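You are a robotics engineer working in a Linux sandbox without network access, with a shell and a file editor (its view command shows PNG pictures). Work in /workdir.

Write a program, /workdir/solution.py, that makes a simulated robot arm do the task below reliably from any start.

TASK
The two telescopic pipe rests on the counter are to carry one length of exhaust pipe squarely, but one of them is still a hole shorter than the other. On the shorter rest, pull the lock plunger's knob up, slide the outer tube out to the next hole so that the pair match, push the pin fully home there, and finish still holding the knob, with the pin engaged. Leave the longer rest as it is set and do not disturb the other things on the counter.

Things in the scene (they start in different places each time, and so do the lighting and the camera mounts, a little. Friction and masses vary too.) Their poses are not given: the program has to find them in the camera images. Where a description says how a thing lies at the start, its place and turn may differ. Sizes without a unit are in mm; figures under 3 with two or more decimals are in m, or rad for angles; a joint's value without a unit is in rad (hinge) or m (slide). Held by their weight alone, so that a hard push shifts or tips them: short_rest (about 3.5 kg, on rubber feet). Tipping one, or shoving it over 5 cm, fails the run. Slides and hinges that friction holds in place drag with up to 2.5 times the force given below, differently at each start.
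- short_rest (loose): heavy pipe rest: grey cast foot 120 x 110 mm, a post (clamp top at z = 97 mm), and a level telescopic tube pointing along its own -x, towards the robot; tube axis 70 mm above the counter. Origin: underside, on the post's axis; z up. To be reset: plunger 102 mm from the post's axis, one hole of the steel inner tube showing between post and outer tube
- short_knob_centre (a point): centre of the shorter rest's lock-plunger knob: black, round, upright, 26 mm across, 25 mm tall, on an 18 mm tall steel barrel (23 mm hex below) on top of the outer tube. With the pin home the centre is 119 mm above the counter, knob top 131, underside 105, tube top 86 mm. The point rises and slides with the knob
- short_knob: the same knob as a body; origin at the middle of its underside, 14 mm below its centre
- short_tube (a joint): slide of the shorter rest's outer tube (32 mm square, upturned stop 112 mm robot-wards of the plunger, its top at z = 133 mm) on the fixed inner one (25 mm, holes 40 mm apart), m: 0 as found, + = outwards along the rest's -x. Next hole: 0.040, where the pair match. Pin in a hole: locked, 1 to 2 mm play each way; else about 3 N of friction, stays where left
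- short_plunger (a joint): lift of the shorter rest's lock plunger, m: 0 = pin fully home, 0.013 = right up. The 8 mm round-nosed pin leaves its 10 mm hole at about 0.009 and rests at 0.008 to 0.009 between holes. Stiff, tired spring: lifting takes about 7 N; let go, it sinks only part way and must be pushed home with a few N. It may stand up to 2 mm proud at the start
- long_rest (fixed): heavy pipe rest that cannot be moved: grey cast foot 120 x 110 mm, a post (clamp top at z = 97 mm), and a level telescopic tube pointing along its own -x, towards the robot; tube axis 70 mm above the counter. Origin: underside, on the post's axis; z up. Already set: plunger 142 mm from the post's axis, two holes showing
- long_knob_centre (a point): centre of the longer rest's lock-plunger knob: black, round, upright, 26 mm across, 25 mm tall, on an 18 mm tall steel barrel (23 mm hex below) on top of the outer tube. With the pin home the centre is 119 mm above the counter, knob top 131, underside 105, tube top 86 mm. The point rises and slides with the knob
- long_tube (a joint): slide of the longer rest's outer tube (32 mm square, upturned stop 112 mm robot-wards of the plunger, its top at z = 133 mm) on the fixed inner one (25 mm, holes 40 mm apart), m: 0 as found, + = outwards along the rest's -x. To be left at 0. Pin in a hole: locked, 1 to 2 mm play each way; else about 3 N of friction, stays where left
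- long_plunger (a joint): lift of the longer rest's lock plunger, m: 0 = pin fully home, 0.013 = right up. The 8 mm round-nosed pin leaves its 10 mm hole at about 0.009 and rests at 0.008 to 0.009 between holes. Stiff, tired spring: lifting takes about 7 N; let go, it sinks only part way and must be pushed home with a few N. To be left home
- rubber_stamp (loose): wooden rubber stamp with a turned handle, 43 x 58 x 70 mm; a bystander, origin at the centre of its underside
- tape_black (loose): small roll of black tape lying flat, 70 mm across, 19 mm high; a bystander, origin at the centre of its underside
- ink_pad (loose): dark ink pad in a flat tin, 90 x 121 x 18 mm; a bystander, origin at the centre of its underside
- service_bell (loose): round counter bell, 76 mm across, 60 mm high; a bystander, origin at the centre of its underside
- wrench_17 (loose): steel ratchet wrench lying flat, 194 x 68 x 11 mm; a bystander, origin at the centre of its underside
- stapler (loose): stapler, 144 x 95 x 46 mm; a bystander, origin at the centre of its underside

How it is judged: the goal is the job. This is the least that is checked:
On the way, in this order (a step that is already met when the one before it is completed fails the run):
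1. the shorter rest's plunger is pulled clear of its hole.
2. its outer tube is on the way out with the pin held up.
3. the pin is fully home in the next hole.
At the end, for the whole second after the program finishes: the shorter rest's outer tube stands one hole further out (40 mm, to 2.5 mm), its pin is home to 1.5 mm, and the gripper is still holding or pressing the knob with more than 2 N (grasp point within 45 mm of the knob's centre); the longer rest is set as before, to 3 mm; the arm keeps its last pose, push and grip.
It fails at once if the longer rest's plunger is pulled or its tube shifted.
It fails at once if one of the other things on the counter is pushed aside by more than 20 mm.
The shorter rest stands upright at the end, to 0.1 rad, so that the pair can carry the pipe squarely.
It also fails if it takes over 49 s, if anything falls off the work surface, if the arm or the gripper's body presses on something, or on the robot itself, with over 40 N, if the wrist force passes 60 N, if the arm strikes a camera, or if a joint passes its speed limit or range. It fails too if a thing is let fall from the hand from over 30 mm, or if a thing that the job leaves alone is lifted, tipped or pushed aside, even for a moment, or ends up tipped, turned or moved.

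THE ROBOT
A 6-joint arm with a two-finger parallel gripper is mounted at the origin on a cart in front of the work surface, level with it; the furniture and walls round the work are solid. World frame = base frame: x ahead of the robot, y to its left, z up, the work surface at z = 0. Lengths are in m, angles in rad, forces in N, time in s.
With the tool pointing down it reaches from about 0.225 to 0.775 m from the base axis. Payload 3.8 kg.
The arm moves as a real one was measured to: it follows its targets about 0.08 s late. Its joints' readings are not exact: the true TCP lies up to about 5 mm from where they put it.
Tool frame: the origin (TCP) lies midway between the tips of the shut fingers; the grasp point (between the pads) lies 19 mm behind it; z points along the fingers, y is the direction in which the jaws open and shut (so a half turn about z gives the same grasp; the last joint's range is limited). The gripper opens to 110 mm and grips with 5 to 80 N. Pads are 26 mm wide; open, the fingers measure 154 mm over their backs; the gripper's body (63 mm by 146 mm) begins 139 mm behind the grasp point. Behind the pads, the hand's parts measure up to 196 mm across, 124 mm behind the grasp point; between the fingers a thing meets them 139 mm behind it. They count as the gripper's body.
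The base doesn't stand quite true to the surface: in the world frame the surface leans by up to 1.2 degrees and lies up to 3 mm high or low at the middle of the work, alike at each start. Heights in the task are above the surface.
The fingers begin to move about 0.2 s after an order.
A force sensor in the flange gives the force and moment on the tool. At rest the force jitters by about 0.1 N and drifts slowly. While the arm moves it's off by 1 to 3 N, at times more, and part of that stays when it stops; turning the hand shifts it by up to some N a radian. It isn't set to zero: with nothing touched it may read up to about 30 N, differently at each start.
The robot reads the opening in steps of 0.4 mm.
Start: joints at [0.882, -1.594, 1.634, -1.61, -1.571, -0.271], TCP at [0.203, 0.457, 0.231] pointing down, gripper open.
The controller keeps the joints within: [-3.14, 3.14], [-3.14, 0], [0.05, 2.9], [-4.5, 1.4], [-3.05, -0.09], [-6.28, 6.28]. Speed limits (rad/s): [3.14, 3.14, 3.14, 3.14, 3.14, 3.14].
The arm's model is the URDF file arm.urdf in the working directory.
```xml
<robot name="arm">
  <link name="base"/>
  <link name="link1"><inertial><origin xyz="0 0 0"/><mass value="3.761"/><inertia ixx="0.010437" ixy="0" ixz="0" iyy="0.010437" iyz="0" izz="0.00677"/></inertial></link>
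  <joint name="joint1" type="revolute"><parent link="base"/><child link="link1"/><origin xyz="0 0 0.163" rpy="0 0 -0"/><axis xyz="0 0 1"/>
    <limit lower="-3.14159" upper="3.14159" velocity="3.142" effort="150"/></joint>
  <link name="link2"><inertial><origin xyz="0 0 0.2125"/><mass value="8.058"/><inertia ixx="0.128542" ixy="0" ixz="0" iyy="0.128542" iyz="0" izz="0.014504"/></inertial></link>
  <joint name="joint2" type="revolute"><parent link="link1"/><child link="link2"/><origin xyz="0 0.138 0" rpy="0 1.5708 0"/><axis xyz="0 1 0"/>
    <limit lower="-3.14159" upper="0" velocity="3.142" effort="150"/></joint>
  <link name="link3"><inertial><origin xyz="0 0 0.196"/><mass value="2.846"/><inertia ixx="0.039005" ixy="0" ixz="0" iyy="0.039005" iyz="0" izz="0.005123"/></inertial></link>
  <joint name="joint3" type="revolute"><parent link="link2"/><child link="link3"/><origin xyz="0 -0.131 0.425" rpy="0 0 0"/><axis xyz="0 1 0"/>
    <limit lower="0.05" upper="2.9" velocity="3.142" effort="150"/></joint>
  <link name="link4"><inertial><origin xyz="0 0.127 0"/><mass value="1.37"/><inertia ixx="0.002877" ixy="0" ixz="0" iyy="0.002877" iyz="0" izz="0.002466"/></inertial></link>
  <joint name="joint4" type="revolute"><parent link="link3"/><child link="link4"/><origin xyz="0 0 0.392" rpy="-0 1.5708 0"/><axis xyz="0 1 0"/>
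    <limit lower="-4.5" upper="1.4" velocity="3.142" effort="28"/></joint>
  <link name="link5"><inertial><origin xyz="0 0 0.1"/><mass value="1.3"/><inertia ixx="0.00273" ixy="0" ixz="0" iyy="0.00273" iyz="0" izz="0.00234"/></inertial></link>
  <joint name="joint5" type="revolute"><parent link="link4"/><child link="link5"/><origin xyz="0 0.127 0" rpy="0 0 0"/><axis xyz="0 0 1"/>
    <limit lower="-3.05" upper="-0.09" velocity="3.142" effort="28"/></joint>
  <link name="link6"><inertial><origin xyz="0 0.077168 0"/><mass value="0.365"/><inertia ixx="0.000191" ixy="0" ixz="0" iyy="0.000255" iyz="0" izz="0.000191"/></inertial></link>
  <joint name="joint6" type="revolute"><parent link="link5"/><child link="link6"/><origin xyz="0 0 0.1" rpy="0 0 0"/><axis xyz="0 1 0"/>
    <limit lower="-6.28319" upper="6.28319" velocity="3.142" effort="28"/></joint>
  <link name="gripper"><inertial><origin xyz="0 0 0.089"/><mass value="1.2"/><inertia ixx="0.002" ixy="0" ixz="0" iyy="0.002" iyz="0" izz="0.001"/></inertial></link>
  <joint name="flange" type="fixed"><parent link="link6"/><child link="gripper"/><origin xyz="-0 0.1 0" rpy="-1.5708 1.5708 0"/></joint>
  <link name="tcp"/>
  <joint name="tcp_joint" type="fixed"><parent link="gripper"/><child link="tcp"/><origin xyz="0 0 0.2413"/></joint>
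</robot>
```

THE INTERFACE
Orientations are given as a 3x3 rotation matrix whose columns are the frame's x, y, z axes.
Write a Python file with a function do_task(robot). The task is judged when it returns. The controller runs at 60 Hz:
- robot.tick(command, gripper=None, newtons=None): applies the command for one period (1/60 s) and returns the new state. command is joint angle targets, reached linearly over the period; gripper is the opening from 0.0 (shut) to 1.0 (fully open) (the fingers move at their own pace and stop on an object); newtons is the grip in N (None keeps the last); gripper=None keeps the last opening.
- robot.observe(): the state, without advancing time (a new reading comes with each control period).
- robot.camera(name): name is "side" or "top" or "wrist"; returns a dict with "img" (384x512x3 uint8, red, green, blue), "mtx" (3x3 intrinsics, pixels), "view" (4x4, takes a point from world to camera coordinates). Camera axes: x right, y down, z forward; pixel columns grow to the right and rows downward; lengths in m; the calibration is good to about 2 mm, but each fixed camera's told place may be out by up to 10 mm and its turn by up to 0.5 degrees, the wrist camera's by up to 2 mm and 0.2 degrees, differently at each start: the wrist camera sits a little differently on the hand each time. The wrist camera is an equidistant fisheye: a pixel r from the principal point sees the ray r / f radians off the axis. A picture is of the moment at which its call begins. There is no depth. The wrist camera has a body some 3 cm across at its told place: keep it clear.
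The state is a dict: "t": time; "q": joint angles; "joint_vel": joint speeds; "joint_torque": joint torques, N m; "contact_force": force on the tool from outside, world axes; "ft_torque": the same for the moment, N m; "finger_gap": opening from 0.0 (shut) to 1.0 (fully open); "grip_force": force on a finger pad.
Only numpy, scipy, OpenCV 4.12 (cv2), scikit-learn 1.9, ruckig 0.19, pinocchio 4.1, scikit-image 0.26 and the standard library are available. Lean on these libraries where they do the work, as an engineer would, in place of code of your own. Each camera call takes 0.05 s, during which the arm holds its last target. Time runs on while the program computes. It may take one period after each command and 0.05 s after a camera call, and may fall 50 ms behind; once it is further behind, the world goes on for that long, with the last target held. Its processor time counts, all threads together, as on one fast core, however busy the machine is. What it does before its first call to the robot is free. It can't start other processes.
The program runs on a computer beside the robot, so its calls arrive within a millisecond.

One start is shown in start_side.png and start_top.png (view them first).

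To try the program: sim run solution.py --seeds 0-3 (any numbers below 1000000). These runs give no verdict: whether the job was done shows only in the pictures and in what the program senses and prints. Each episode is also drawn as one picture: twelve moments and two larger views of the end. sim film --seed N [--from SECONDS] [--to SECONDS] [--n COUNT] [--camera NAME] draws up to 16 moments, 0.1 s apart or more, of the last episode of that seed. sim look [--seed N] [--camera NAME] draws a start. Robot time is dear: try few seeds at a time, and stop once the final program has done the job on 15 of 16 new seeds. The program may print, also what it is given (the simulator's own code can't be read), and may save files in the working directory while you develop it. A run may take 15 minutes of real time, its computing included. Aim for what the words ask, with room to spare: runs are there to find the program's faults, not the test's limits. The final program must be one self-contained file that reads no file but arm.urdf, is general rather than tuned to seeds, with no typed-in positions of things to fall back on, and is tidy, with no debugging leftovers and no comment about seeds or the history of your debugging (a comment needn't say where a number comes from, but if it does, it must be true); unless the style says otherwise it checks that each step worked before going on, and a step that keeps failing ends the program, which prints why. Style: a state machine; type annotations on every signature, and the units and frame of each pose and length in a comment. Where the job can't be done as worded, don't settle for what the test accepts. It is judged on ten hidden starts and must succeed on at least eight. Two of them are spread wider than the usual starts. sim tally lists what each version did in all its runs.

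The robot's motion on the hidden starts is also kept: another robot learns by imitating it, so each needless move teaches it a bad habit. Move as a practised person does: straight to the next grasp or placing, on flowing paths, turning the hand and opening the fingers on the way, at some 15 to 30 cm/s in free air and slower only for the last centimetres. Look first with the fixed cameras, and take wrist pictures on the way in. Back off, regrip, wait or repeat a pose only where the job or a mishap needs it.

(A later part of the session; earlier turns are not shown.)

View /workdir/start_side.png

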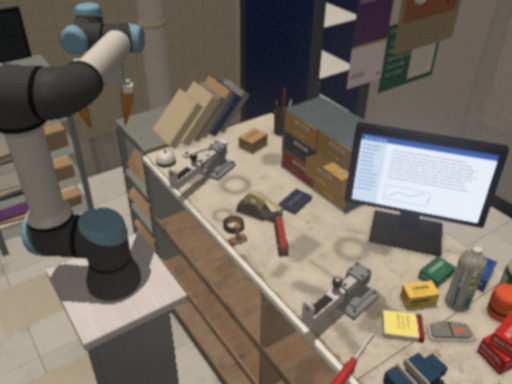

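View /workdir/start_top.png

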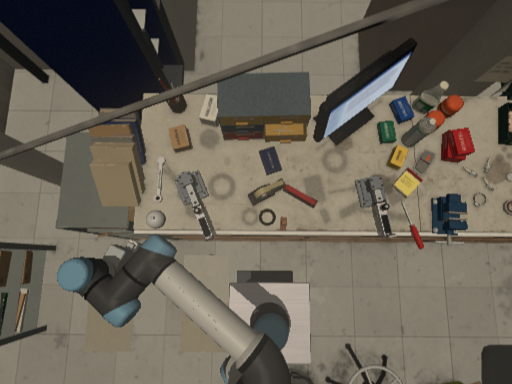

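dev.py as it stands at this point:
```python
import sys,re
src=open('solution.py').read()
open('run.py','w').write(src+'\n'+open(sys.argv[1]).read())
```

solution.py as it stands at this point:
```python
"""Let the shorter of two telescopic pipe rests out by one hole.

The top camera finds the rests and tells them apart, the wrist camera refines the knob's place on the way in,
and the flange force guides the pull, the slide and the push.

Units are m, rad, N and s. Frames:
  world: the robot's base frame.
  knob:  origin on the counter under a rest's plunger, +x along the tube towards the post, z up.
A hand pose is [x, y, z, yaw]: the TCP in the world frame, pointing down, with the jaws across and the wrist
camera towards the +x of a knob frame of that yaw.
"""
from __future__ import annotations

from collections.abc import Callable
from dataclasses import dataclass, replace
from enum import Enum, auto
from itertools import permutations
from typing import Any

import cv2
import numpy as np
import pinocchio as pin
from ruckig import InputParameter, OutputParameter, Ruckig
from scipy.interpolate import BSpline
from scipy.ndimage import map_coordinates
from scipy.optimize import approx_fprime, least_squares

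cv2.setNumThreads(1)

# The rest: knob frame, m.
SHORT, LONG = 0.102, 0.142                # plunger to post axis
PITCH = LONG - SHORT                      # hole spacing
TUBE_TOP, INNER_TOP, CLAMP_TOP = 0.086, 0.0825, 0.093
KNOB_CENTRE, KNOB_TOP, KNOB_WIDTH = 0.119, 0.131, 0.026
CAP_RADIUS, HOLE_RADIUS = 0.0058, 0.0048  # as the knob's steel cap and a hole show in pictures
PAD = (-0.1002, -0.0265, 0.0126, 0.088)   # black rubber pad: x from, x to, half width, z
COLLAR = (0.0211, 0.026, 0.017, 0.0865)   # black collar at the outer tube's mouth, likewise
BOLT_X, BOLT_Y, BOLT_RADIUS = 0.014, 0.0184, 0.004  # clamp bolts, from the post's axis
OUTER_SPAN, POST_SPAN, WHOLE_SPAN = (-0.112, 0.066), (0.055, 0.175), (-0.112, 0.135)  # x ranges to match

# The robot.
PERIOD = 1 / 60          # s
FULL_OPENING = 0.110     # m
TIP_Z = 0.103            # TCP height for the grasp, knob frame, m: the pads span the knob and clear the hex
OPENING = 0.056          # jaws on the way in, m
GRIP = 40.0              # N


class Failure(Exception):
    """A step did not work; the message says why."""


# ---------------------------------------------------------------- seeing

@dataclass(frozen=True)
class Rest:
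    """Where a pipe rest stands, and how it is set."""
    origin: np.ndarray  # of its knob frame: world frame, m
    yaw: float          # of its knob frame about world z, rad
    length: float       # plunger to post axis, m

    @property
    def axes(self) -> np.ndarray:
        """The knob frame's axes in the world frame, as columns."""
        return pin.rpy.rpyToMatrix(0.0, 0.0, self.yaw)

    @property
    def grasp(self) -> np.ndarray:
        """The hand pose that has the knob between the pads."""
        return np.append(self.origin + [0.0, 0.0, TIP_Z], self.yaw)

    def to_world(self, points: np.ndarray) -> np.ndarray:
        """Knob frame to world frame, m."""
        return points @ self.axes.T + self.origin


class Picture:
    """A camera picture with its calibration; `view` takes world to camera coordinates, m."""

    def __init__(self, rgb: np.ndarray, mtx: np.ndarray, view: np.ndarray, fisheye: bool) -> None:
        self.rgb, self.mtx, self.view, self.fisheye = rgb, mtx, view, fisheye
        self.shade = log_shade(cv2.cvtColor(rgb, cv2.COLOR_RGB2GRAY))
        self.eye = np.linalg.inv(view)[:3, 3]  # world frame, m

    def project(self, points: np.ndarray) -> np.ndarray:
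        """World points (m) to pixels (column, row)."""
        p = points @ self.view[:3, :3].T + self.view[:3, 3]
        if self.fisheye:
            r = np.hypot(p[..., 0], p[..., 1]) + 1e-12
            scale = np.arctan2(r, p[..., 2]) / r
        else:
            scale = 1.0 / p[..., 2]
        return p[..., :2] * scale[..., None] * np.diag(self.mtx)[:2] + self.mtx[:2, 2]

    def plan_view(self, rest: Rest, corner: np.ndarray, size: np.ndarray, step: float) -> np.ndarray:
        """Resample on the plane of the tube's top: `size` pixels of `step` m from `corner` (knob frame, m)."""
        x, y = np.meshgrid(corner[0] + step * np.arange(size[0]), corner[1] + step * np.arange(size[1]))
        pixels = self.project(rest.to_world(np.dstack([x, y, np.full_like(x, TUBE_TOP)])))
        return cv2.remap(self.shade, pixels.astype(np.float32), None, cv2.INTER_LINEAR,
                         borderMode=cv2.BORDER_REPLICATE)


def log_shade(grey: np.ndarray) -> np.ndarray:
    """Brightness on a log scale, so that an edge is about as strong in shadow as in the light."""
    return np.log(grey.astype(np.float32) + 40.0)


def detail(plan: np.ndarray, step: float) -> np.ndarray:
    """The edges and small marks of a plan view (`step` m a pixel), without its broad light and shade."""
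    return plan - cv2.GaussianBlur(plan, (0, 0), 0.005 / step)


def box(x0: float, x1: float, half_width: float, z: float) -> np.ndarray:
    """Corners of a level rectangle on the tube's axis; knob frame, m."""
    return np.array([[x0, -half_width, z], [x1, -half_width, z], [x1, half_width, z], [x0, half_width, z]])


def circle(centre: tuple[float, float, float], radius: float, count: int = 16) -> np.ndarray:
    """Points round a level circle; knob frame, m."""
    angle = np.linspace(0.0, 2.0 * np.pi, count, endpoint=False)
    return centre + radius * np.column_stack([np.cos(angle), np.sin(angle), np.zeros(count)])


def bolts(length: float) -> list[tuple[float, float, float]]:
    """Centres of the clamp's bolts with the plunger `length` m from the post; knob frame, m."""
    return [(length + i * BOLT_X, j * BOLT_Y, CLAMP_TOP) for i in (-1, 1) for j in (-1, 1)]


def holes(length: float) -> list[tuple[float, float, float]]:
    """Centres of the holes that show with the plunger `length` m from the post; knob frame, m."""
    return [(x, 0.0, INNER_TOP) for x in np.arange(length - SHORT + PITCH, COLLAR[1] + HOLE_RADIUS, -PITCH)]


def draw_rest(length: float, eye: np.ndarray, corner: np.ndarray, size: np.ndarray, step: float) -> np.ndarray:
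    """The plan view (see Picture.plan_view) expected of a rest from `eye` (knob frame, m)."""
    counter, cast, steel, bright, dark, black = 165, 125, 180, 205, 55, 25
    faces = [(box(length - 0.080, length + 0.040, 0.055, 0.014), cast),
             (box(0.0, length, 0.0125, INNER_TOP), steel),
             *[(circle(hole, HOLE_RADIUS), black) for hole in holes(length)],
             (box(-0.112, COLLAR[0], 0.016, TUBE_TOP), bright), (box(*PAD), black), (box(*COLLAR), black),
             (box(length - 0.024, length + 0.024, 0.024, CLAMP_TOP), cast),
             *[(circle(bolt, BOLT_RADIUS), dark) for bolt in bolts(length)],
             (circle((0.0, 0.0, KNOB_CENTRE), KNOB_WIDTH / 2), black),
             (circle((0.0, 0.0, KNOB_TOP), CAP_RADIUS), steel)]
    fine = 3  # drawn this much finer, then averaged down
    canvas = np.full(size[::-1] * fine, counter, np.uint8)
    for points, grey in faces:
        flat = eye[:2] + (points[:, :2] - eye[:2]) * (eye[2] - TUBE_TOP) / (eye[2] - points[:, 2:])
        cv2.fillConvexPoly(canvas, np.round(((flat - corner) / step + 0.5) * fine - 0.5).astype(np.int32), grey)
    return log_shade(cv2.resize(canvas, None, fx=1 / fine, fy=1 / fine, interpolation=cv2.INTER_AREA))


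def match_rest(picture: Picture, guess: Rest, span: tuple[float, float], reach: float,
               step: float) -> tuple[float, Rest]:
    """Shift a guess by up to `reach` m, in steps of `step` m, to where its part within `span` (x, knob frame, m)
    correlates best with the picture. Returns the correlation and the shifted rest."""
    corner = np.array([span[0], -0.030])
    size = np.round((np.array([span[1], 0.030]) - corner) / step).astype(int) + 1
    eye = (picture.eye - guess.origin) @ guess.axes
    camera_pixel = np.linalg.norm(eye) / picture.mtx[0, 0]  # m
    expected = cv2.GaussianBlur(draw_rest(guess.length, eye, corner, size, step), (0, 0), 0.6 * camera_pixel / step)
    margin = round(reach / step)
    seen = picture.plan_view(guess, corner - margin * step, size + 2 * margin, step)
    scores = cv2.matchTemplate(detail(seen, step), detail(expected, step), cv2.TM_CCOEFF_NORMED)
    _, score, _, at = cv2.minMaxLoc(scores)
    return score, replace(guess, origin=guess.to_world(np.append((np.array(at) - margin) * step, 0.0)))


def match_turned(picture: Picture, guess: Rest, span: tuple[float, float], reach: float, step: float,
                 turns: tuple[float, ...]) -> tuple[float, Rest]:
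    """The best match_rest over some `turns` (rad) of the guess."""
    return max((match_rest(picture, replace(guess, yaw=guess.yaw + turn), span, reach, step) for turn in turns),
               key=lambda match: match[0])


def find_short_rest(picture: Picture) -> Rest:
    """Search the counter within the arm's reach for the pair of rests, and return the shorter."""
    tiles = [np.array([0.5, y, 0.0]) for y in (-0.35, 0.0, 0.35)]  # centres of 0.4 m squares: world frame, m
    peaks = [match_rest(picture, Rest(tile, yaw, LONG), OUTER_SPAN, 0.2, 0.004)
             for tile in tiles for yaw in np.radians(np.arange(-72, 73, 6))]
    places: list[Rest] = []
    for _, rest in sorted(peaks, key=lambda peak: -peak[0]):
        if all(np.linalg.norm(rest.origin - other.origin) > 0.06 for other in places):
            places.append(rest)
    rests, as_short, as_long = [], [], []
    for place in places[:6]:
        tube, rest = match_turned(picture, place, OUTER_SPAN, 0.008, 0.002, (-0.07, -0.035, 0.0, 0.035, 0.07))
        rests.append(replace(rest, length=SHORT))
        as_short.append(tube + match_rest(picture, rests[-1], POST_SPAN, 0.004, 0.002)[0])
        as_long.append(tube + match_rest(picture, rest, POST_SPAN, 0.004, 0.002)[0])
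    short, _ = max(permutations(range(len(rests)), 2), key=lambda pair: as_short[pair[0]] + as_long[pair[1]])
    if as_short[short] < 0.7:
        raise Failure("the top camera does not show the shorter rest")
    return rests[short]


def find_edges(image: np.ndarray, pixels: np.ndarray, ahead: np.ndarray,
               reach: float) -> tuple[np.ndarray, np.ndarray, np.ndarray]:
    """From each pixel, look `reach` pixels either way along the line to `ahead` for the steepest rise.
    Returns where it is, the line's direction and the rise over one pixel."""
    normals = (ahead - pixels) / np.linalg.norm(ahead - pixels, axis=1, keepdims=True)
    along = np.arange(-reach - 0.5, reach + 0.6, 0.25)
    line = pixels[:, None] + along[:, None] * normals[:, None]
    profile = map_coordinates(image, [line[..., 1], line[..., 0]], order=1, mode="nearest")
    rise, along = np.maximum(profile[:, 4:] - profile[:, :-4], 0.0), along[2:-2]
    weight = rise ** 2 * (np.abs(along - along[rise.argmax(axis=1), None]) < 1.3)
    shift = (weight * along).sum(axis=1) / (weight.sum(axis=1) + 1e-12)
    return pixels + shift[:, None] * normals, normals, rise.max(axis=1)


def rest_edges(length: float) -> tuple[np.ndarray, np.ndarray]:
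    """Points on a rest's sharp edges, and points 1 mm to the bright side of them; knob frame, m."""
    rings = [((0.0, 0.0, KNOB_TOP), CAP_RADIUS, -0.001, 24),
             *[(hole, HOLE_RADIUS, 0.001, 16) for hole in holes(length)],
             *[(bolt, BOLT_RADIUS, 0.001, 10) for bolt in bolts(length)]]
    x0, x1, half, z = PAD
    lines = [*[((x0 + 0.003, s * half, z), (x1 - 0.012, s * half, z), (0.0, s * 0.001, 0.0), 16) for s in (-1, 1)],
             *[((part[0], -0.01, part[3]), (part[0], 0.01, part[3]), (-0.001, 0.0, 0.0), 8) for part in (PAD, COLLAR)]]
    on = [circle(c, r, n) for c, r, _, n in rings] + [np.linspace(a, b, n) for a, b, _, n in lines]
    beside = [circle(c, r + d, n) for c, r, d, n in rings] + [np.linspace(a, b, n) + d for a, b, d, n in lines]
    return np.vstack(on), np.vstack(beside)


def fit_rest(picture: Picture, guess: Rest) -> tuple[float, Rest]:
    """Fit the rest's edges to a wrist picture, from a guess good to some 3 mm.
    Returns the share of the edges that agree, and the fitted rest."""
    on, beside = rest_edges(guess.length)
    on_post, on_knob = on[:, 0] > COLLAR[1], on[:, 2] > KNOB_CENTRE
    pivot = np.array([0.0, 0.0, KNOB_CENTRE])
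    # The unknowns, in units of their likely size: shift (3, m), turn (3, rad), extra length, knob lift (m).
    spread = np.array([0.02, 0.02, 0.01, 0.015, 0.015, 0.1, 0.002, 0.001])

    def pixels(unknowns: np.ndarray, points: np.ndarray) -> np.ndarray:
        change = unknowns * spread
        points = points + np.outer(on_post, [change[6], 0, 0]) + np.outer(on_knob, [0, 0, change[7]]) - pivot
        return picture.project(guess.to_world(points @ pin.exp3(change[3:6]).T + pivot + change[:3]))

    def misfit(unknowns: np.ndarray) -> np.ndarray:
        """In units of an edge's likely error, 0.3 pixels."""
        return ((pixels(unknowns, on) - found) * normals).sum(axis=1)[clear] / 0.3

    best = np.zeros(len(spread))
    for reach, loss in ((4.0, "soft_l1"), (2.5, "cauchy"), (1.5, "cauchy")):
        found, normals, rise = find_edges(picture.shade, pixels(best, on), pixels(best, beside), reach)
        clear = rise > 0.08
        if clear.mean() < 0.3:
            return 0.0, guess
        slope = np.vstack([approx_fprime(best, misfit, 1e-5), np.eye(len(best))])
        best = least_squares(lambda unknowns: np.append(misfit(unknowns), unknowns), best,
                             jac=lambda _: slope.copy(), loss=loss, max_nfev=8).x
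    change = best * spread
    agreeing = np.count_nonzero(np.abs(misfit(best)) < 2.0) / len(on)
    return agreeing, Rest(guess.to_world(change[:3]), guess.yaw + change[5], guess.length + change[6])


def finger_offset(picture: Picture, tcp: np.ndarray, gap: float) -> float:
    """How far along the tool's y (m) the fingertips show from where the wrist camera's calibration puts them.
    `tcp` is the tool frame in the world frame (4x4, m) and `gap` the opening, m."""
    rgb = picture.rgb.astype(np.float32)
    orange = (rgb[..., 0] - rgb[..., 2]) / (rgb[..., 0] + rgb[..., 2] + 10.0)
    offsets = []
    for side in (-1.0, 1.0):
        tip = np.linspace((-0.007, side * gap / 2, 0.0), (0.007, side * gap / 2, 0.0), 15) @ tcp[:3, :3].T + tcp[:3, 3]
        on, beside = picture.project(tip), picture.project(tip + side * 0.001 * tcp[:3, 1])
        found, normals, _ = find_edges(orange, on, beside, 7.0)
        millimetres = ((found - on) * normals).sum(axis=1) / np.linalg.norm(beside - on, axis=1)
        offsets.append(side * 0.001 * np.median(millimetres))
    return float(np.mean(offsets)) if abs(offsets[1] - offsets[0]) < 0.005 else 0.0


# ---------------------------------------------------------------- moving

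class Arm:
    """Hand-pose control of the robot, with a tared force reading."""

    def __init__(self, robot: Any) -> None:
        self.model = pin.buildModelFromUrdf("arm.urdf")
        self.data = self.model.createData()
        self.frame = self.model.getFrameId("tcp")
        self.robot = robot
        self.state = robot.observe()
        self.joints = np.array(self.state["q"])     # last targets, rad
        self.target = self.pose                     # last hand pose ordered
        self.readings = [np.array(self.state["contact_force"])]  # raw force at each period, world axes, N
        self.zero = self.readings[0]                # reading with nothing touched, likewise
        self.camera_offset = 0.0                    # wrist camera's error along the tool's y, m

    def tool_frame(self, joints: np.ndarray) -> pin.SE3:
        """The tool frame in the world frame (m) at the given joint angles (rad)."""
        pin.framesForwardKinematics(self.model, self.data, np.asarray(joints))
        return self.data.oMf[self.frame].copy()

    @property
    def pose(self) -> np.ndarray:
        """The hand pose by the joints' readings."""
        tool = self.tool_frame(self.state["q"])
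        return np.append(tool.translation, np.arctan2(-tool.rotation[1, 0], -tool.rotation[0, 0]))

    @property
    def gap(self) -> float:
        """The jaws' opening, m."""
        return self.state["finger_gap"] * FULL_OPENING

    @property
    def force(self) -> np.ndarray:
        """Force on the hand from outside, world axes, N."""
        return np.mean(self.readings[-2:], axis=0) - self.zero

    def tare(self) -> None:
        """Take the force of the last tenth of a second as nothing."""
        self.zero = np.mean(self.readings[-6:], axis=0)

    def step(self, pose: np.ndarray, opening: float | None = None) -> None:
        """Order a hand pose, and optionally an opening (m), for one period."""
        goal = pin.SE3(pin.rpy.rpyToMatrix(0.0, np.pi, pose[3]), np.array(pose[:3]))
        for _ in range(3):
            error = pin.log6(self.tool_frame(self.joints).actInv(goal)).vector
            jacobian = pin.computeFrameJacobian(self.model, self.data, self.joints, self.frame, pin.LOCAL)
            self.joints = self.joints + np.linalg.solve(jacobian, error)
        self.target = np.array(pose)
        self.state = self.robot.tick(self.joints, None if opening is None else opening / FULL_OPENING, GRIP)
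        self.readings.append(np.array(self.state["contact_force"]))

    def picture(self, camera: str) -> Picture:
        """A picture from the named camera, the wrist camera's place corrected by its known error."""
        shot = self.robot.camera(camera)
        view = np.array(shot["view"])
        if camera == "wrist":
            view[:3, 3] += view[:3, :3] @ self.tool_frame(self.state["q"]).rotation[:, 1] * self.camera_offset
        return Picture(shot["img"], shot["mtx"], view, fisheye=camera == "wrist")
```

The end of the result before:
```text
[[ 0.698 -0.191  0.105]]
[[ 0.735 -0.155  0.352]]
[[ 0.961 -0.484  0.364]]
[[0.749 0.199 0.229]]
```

```bash
cd /workdir; python - <<'E'
s=open('solution.py').read()
def rep(a,b):
    global s
    assert s.count(a)==1,a
    s=s.replace(a,b)
rep('''    length: float       # plunger to post axis, m

    @property
    def axes''','''    length: float       # plunger to post axis, m
    lift: float = 0.0   # of the knob, m

    @property
    def axes''')
rep('''def find_short_rest(picture: Picture) -> Rest:
    """Search the counter within the arm's reach for the pair of rests, and return the shorter."""''','''def find_rests(picture: Picture) -> tuple[Rest, Rest]:
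    """Search the counter within the arm's reach for the pair of rests. Returns the shorter and the longer."""''')
rep('''        rests.append(replace(rest, length=SHORT))
        as_short.append(tube + match_rest(picture, rests[-1], POST_SPAN, 0.004, 0.002)[0])
        as_long.append(tube + match_rest(picture, rest, POST_SPAN, 0.004, 0.002)[0])
    short, _ = max''','''        rests.append(rest)
        as_short.append(tube + length_score(picture, rest, SHORT))
        as_long.append(tube + length_score(picture, rest, LONG))
    short, long = max''')
rep('''    return rests[short]
''','''    return replace(rests[short], length=SHORT), rests[long]
''')
rep('''def find_rests(''','''def length_score(picture: Picture, rest: Rest, length: float) -> float:
    """How well the picture bears out a post `length` m from the plunger of this rest."""
    return match_rest(picture, replace(rest, length=length), POST_SPAN, 0.004, 0.002)[0]


def find_rests(''')
rep('''def rest_edges(length: float)''','def rest_edges(rest: Rest)')
rep('''[((0.0, 0.0, KNOB_TOP), CAP_RADIUS, -0.001, 24),
             *[(hole, HOLE_RADIUS, 0.001, 16) for hole in holes(length)],
             *[(bolt, BOLT_RADIUS, 0.001, 10) for bolt in bolts(length)]]''','''[((0.0, 0.0, KNOB_TOP + rest.lift), CAP_RADIUS, -0.001, 24),
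             *[(hole, HOLE_RADIUS, 0.001, 16) for hole in holes(rest.length)],
             *[(bolt, BOLT_RADIUS, 0.001, 10) for bolt in bolts(rest.length)]]''')
rep('rest_edges(guess.length)','rest_edges(guess)')
rep('Returns the share of the edges that agree, and the fitted rest.','Returns the share of the edges that agree (on the knob or on the post\'s side, whichever is less) and the fit.')
rep('''    agreeing = np.count_nonzero(np.abs(misfit(best)) < 2.0) / len(on)
    return agreeing, Rest(guess.to_world(change[:3]), guess.yaw + change[5], guess.length + change[6])
''','''    agrees = np.zeros(len(on), bool)
    agrees[clear] = np.abs(misfit(best)) < 2.0
    fit = Rest(guess.to_world(change[:3]), guess.yaw + change[5], guess.length + change[6], guess.lift)
    return min(agrees[on_knob].mean(), agrees[on_post].mean()), fit
''')
rep('from scipy.interpolate import BSpline','from scipy.interpolate import BPoly')
rep('''GRIP = 40.0              # N
''','''GRIP = 40.0              # N
STIFFNESS = 9000.0       # of arm and fingers against the knob, N/m

# The job.
LIFT = 0.012             # m: well clear of the hole, 1 mm short of the plunger's stop
MIN_LIFT = 0.010         # m
PROUD = 0.002            # most that the plunger may stand above home at the start, m
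LOOKS = (0.13, 0.055)    # path left to the knob at each wrist picture, m
MIN_AGREEMENT = 0.5      # share of the edges that a trusted fit explains
MAX_FORCE = 14.0         # N: much more would rock the rest
ATTEMPTS = 3             # at any one step
''')
s+='''

class Profile:
    """A jerk-limited move from rest at zero, whose goal and top speed may be changed on the way."""

    def __init__(self, goal: list[float], speed: list[float], acceleration: list[float]) -> None:
        self.planner = Ruckig(len(goal), PERIOD)
        self.order, self.result = InputParameter(len(goal)), OutputParameter(len(goal))
        self.order.current_position = [0.0] * len(goal)
        self.order.target_position = goal
        self.order.max_velocity = speed
        self.order.max_acceleration = acceleration
        self.order.max_jerk = [8.0 * limit for limit in acceleration]

    @property
    def left(self) -> np.ndarray:
        """What remains to go along each axis."""
        return np.subtract(self.order.target_position, self.order.current_position)

    @property
    def done(self) -> bool:
        """Whether the goal is reached."""
        return bool(np.abs(self.left).max() < 1e-5)

    def advance(self) -> np.ndarray:
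        """The position one period on."""
        self.planner.update(self.order, self.result)
        self.result.pass_to_input(self.order)
        return np.array(self.result.new_position)


def swoop(start: np.ndarray, end: np.ndarray) -> tuple[float, Callable[[float], np.ndarray]]:
    """A path between hand poses that crosses high, turning on the way, and curves into a straight descent.
    Returns its length (m) and the hand pose as a function of the distance along it (m)."""
    above, mouth = end[:3] + [0.0, 0.0, 0.13], end[:3] + [0.0, 0.0, 0.05]
    handles = np.array([start[:3], (start[:3] + 3.0 * above) / 4.0, above, mouth])
    points = np.vstack([BPoly(handles[:, None], [0.0, 1.0])(np.linspace(0.0, 1.0, 400)), end[:3]])
    distance = np.append(0.0, np.cumsum(np.linalg.norm(np.diff(points, axis=0), axis=1)))
    share = np.minimum(distance / distance[-2], 1.0)
    poses = np.column_stack([points, start[3] + (end[3] - start[3]) * share ** 2 * (3.0 - 2.0 * share)])
    return distance[-1], lambda along: np.array([np.interp(along, distance, column) for column in poses.T])


# ---------------------------------------------------------------- the job

class State(Enum):
    """The steps of the job."""
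    LOCATE = auto()
    APPROACH = auto()
    GRIP = auto()
    PULL = auto()
    SLIDE = auto()
    SEAT = auto()
    BACK_OFF = auto()
    DONE = auto()


class Job:
    """The state machine. Each step returns the next state, or raises Failure."""

    rest: Rest      # the one to be let out, as last seen
    other: Rest     # the one to be left alone
    grip_z: float   # TCP height as the knob was gripped, world frame, m

    def __init__(self, arm: Arm) -> None:
        self.arm = arm

    def run(self) -> None:
        """Step through the job; after a failed step go to its remedy, until one step has failed too often."""
        steps = {State.LOCATE: (self.locate, State.LOCATE),
                 State.APPROACH: (self.approach, State.BACK_OFF),
                 State.GRIP: (self.grip, State.BACK_OFF),
                 State.PULL: (self.pull, State.PULL),
                 State.SLIDE: (self.slide, State.PULL),
                 State.SEAT: (self.seat, State.PULL),
                 State.BACK_OFF: (self.back_off, State.BACK_OFF)}
        failures = dict.fromkeys(State, 0)
        state = State.LOCATE
        while state is not State.DONE:
            step, remedy = steps[state]
            try:
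                state = step()
            except Failure as failure:
                failures[state] += 1
                print(f"{state.name} failed: {failure}")
                if failures[state] == ATTEMPTS:
                    print(f"Giving up: {state.name} failed {ATTEMPTS} times.")
                    return
                state = remedy
        print(f"Done: the pin is home, {self.rest.length * 1000:.1f} mm from the post's axis.")

    def locate(self) -> State:
        """Find the rests from above, and check the wrist camera's mount against the fingertips."""
        arm = self.arm
        self.rest, self.other = find_rests(arm.picture("top"))
        arm.camera_offset = finger_offset(arm.picture("wrist"), arm.tool_frame(arm.state["q"]).homogeneous, arm.gap)
        return State.APPROACH

    def approach(self) -> State:
        """Swoop down round the knob, bending the path to what the wrist camera sees on the way."""
        arm, aim = self.arm, self.rest.grasp
        length, path = swoop(arm.target, aim)
        cruise = min(0.30, (length - 0.05) / (abs(aim[3] - arm.target[3]) + 0.01))  # m/s: hand turns <= 1.5 rad/s
        travel = Profile([length], [cruise], [0.7])
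        bend = Profile([0.0] * 4, [0.06, 0.06, 0.06, 0.3], [0.5, 0.5, 0.5, 2.5])
        looks, seen = list(LOOKS), False
        while not (travel.done and bend.done):
            left = travel.left[0]
            if looks and left < looks[0]:
                looks.pop(0)
                seen = self.look() or seen
                bend.order.target_position = list(self.rest.grasp - aim)
                if not (looks or seen):
                    raise Failure("the wrist camera does not show a short rest below")
            off_line = left < LOOKS[-1] and np.linalg.norm(bend.left[:2]) > 0.004
            travel.order.max_velocity = [0.03 if off_line else min(cruise, 0.16 if left < 0.18 else cruise,
                                                                   0.09 if left < 0.045 else cruise)]
            arm.step(path(travel.advance()[0]) + bend.advance(), OPENING)
            if left > LOOKS[-1] - 0.01:
                arm.tare()
            elif np.linalg.norm(arm.force) > MAX_FORCE:
                raise Failure("the fingers met something on the way down")
        return State.GRIP

    def look(self) -> bool:
        """Refine the rest's place from a wrist picture; false if that does not show a short rest there."""
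        picture = self.arm.picture("wrist")
        _, guess = match_rest(picture, self.rest, WHOLE_SPAN, 0.03, 0.0015)
        if length_score(picture, guess, LONG) > max(0.4, length_score(picture, guess, SHORT) + 0.15):
            self.rest, self.other = replace(self.other, length=SHORT), guess
            raise Failure("seen close up, this is the longer rest")
        agreement, fit = fit_rest(picture, guess)
        if agreement < MIN_AGREEMENT:
            return False
        self.rest = fit
        return True

    def back_off(self) -> State:
        """Open and rise clear, for a new approach."""
        arm = self.arm
        for _ in range(20):
            arm.step(arm.target, OPENING)
        start = arm.target
        rise = Profile([self.rest.grasp[2] + 0.14 - start[2]], [0.2], [0.7])
        while not rise.done:
            arm.step(start + [0.0, 0.0, rise.advance()[0], 0.0])
        return State.APPROACH

    def grip(self) -> State:
        """Close on the knob."""
        arm = self.arm
        for _ in range(60):
            arm.step(arm.target, 0.0)
            if arm.gap > OPENING - 0.005:
                arm.tare()
            elif arm.state["grip_force"] > 0.9 * GRIP:
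                break
        self.check_hold()
        self.grip_z = arm.pose[2]
        return State.PULL

    def check_hold(self) -> None:
        """The jaws must be pressing on something as wide as the knob, less the fingers' flex."""
        if self.arm.state["grip_force"] < 0.5 * GRIP or not 0.6 * KNOB_WIDTH < self.arm.gap < 1.1 * KNOB_WIDTH:
            raise Failure(f"the knob is not in the jaws, which are {self.arm.gap * 1000:.0f} mm apart")

    @property
    def rise(self) -> float:
        """How far the hand is above where it gripped the knob, m."""
        return self.arm.pose[2] - self.grip_z

    def stroke(self, axis: int, move: Profile, slack: tuple[float, float, float]) -> Iterator[float]:
        """Carry the knob along an axis of the knob frame, yielding the resisting force (N) after each period.
        Along the other axes the hand gives way to any force beyond `slack` (knob frame, N)."""
        arm, axes = self.arm, self.rest.axes
        sign, start, offset = np.sign(move.left[0]), arm.target, np.zeros(3)
        while not move.done:
            force = arm.force @ axes
            offset += 5.0 * PERIOD * (force - np.clip(force, np.negative(slack), slack)) / STIFFNESS
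            offset[axis] = move.advance()[0]
            arm.step(start + np.append(axes @ offset, 0.0))
            yield -sign * (arm.force @ axes)[axis]

    def ease(self, axis: int, force: float) -> None:
        """Put the target along an axis of the knob frame where the hand will feel about `force` N."""
        arm, direction = self.arm, self.rest.axes[:, axis]
        shift = (arm.pose - arm.target)[:3] @ direction - force / STIFFNESS
        start = arm.target
        for share in np.linspace(0.0, 1.0, 5)[1:]:
            arm.step(start + np.append(share * shift * direction, 0.0))

    def pull(self) -> State:
        """Lift the knob clear of the hole, stopping early if the plunger's own stop is felt."""
        move = Profile([self.grip_z + LIFT + 7.0 / STIFFNESS - self.arm.target[2]], [0.03], [0.2])
        drag = 0.0  # spring and friction, N
        for resistance in self.stroke(2, move, (3.0, 2.5, 0.0)):
            if move.left[0] < 0.004:
                move.order.max_velocity = [0.01]
            if self.rise < 0.008:
                drag = max(drag, resistance)
            if resistance > MAX_FORCE + 3.0 or 0.0 < drag < resistance - 3.0:
                self.ease(2, -drag / 2)
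                break
        self.check_hold()
        if self.rise < MIN_LIFT:
            raise Failure(f"the knob rose only {self.rise * 1000:.1f} mm")
        return State.SLIDE

    def slide(self) -> State:
        """Draw the tube out by the knob until the wrist camera shows the pin over the next hole."""
        arm = self.arm
        for _ in range(ATTEMPTS):
            start, slack = arm.pose, (0.0, 2.5, abs(arm.force[2]) + 2.0)
            distance = LONG - self.rest.length
            move = Profile([-distance - np.sign(distance) * 3.0 / STIFFNESS], [0.07], [0.25])
            blocked = any(resistance > MAX_FORCE for resistance in self.stroke(0, move, slack))
            if blocked:
                self.ease(0, 0.0)
            for _ in range(4):
                arm.step(arm.target)
            self.track(start)
            if blocked:
                raise Failure("the tube does not slide")
            if abs(self.rest.length - LONG) < 0.001:
                return State.SEAT
        raise Failure(f"the plunger stays {(self.rest.length - LONG) * 1000:.1f} mm from the hole")

    def track(self, start: np.ndarray) -> None:
        """Update the rest for the tube's travel since the hand pose `start`: by the wrist camera if it can."""
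        along = self.rest.axes[:, 0]
        travel = (self.arm.pose - start)[:3] @ along
        guess = replace(self.rest, origin=self.rest.origin + travel * along, length=self.rest.length - travel,
                        lift=self.rise)
        agreement, fit = fit_rest(self.arm.picture("wrist"), guess)
        self.rest = replace(guess, length=fit.length) if agreement >= MIN_AGREEMENT else guess

    def seat(self) -> State:
        """Push the pin down until it bottoms, and keep a light push on it."""
        move = Profile([self.grip_z - PROUD - 0.003 - self.arm.target[2]], [0.025], [0.2])
        drag, bottomed = 0.0, False  # friction less spring, N
        for resistance in self.stroke(2, move, (2.0, 2.5, 0.0)):
            if self.rise < 0.004:
                move.order.max_velocity = [0.008]
            if 0.002 < self.rise < 0.004:
                drag = max(drag, resistance)
            bottomed = resistance > (drag + 4.0 if self.rise < 0.002 else 10.0)
            if bottomed:
                break
        self.ease(2, drag + 3.0)
        self.check_hold()
        if not bottomed:
            raise Failure("the plunger's bottom stop was not felt")
        if self.rise > 0.0015:
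            raise Failure(f"the pin stopped {self.rise * 1000:.1f} mm above where it began")
        return State.DONE


def do_task(robot: Any) -> None:
    """Let the shorter rest out by one hole and finish holding its knob, with the pin home."""
    Job(Arm(robot)).run()
'''
rep('import Callable','import Callable, Iterator')
open('solution.py','w').write(s)
E
cat > trace.py <<'E'
import pickle as _pk, time as _tm
_L=dict(ticks=[],pics=[],ev=[])
def _wrap():
    g=globals();f0=g['fit_rest']
    def fit(p,guess):
        a,r=f0(p,guess);print(f'  fit {a:.2f}',(r.origin*1e3).round(1),round(np.degrees(r.yaw),2),round(r.length*1e3,2));_L['pics'].append((p.rgb,p.mtx,p.view,dict(guess.__dict__)));return a,r
    g['fit_rest']=fit
    s0=Arm.step
    def step(self,*a,**k): s0(self,*a,**k);_L['ticks'].append((self.target,self.state,self.force))
    Arm.step=step
    def w(n):
        m=getattr(Job,n)
        def f(self):
            i=len(_L['ticks'])
            try: return m(self)
            finally:
                A=self.rest.axes;F=np.array([t[2] for t in _L['ticks'][i:]]+[self.arm.force])@A;_L['ev'].append((n,i,A))
                if n=='locate': print('locate',(self.rest.origin*1e3).round(),round(np.degrees(self.rest.yaw)),'cam',round(self.arm.camera_offset*1e3,1))
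                else: print(f"{n} t={self.arm.state['t']:.2f} gap={self.arm.gap*1e3:.1f} rise={self.rise*1e3 if hasattr(self,'grip_z') else 0:.2f} F={F[-1].round(1)} min={F.min(0).round(1)} max={F.max(0).round(1)}")
        setattr(Job,n,f)
    for n in 'locate approach grip pull slide seat back_off'.split(): w(n)
_wrap()
def do_task(robot):
    j=Job(Arm(robot));j.run()
    for _ in range(20): j.arm.step(j.arm.target)
    print('end',(j.arm.force@j.rest.axes).round(1),round(j.rise*1e3,2))
    fit_rest(j.arm.picture('wrist'),replace(j.rest,lift=0.))
    _pk.dump(_L,open(f'data/run_{_tm.time_ns()}.pkl','wb'))
E
python dev.py trace.py; sim run run.py --seeds 1-3
```

```text
seed 1: ran (7.8 s, 0.07 s of it while the program computed)
  peaks (forces smoothed over 0.04 s; joint_speed as a share of its limit): {'wrist_N': 9.88, 'joint_speed': 0.21}
  printed:
    locate [436. 244.   0.] 40 cam 1.9
      fit 0.93 [447.3 232.7   0.5] 40.87 101.14
      fit 0.62 [446.3 232.2   0.6] 40.36 101.28
    approach t=2.67 gap=56.1 rise=0.00 F=[-0.2  0.4  0.1] min=[-1.  -2.  -2.5] max=[0.8 2.5 2.2]
    grip t=3.00 gap=21.7 rise=0.00 F=[-0.4  1.1  0.3] min=[-0.4 -0.1 -0.1] max=[0.1 1.1 0.3]
    pull t=3.90 gap=21.7 rise=12.19 F=[ 3.3 -0.1 -8.8] min=[-0.2 -0.2 -9.1] max=[3.4 1.5 0.3]
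      fit 0.78 [414.8 206.1   2.3] 40.29 142.03
    slide t=4.93 gap=21.7 rise=12.46 F=[ 3.3  3.2 -5.3] min=[ 3.1 -0.3 -9.6] max=[ 4.5  3.5 -5.3]
    seat t=6.12 gap=21.7 rise=-1.08 F=[-3.2  4.   9.3] min=[-3.3  2.  -5.2] max=[3.3 4.1 9.3]
    Done: the pin is home, 142.0 mm from the post's axis.
    end [-2.7  3.8  7.8] -1.03
      fit 0.75 [414.7 206.1   2.3] 40.36 141.94
seed 2: ran (9.01 s, 0.06 s of it while the program computed)
  peaks (forces smoothed over 0.04 s; joint_speed as a share of its limit): {'wrist_N': 12.18, 'joint_speed': 0.3}
  printed:
    locate [ 434. -293.    0.] -18 cam 0.0
      fit 0.80 [ 426.7 -295.3    4.3] -17.66 101.96
      fit 0.80 [ 425.4 -294.6    6.4] -17.62 101.64
    approach t=4.17 gap=56.1 rise=0.00 F=[-0.9  0.  -0.6] min=[-1.1 -1.8 -2.4] max=[1.5 1.9 1.8]
    grip t=4.51 gap=21.7 rise=0.00 F=[-0.8  3.4  0.9] min=[-0.8 -0.  -0.6] max=[0.3 3.4 1. ]
    pull t=5.41 gap=21.7 rise=12.16 F=[ 3.2  2.4 -7.6] min=[-0.6  1.9 -7.7] max=[3.2 3.7 0.5]
      fit 0.72 [ 387.1 -281.9    6.7] -17.44 141.74
    slide t=6.44 gap=21.7 rise=12.52 F=[ 6.1  3.1 -6.7] min=[ 3.1  2.1 -7.8] max=[ 7.5  3.7 -6.7]
    seat t=7.33 gap=21.7 rise=-0.69 F=[-3.9  4.4 12. ] min=[-4.   2.5 -6.6] max=[ 6.1  4.4 12.4]
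    Done: the pin is home, 141.7 mm from the post's axis.
    end [-2.2  4.   7.9] -0.57
      fit 0.81 [ 387.  -281.7    6.8] -17.43 141.85
seed 3: ran (7.58 s, 0.08 s of it while the program computed)
  peaks (forces smoothed over 0.04 s; joint_speed as a share of its limit): {'wrist_N': 14.14, 'joint_speed': 0.27}
  printed:
    locate [454. 252.   0.] -2 cam 0.4
      fit 0.95 [457.4 260.1   3.5] 0.49 101.07
      fit 0.95 [457.1 258.9   3.6] 0.44 101.02
    approach t=2.70 gap=56.1 rise=0.00 F=[-0.1  0.2 -1. ] min=[-2.  -1.2 -2.3] max=[1.5 1.1 2.3]
    grip t=3.03 gap=21.7 rise=0.00 F=[ 0.   0.5 -0.4] min=[-0.2 -0.2 -0.9] max=[0.2 0.5 0.5]
    pull t=3.93 gap=21.7 rise=12.21 F=[ 3.7  2.6 -9.4] min=[ 0.1  0.8 -9.8] max=[ 3.7  2.6 -0.3]
      fit 0.89 [416.4 259.    4.3] 0.63 141.53
    slide t=4.97 gap=21.7 rise=12.43 F=[ 6.1  3.3 -9.8] min=[  4.    2.7 -12. ] max=[ 7.9  4.4 -9.8]
    seat t=5.90 gap=21.7 rise=-1.03 F=[-1.7  0.6  4.8] min=[-1.7  0.5 -9.9] max=[6.5 3.3 5.3]
    Done: the pin is home, 141.5 mm from the post's axis.
    end [-2.4  0.2  6.3] -1.07
      fit 0.74 [416.3 259.1   3.7] 0.56 141.62
seed 1 drawn, picture: /workdir/pics/film_17_1.png
seed 2 drawn, picture: /workdir/pics/film_17_2.png
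seed 3 drawn, picture: /workdir/pics/film_17_3.png
3 run
```

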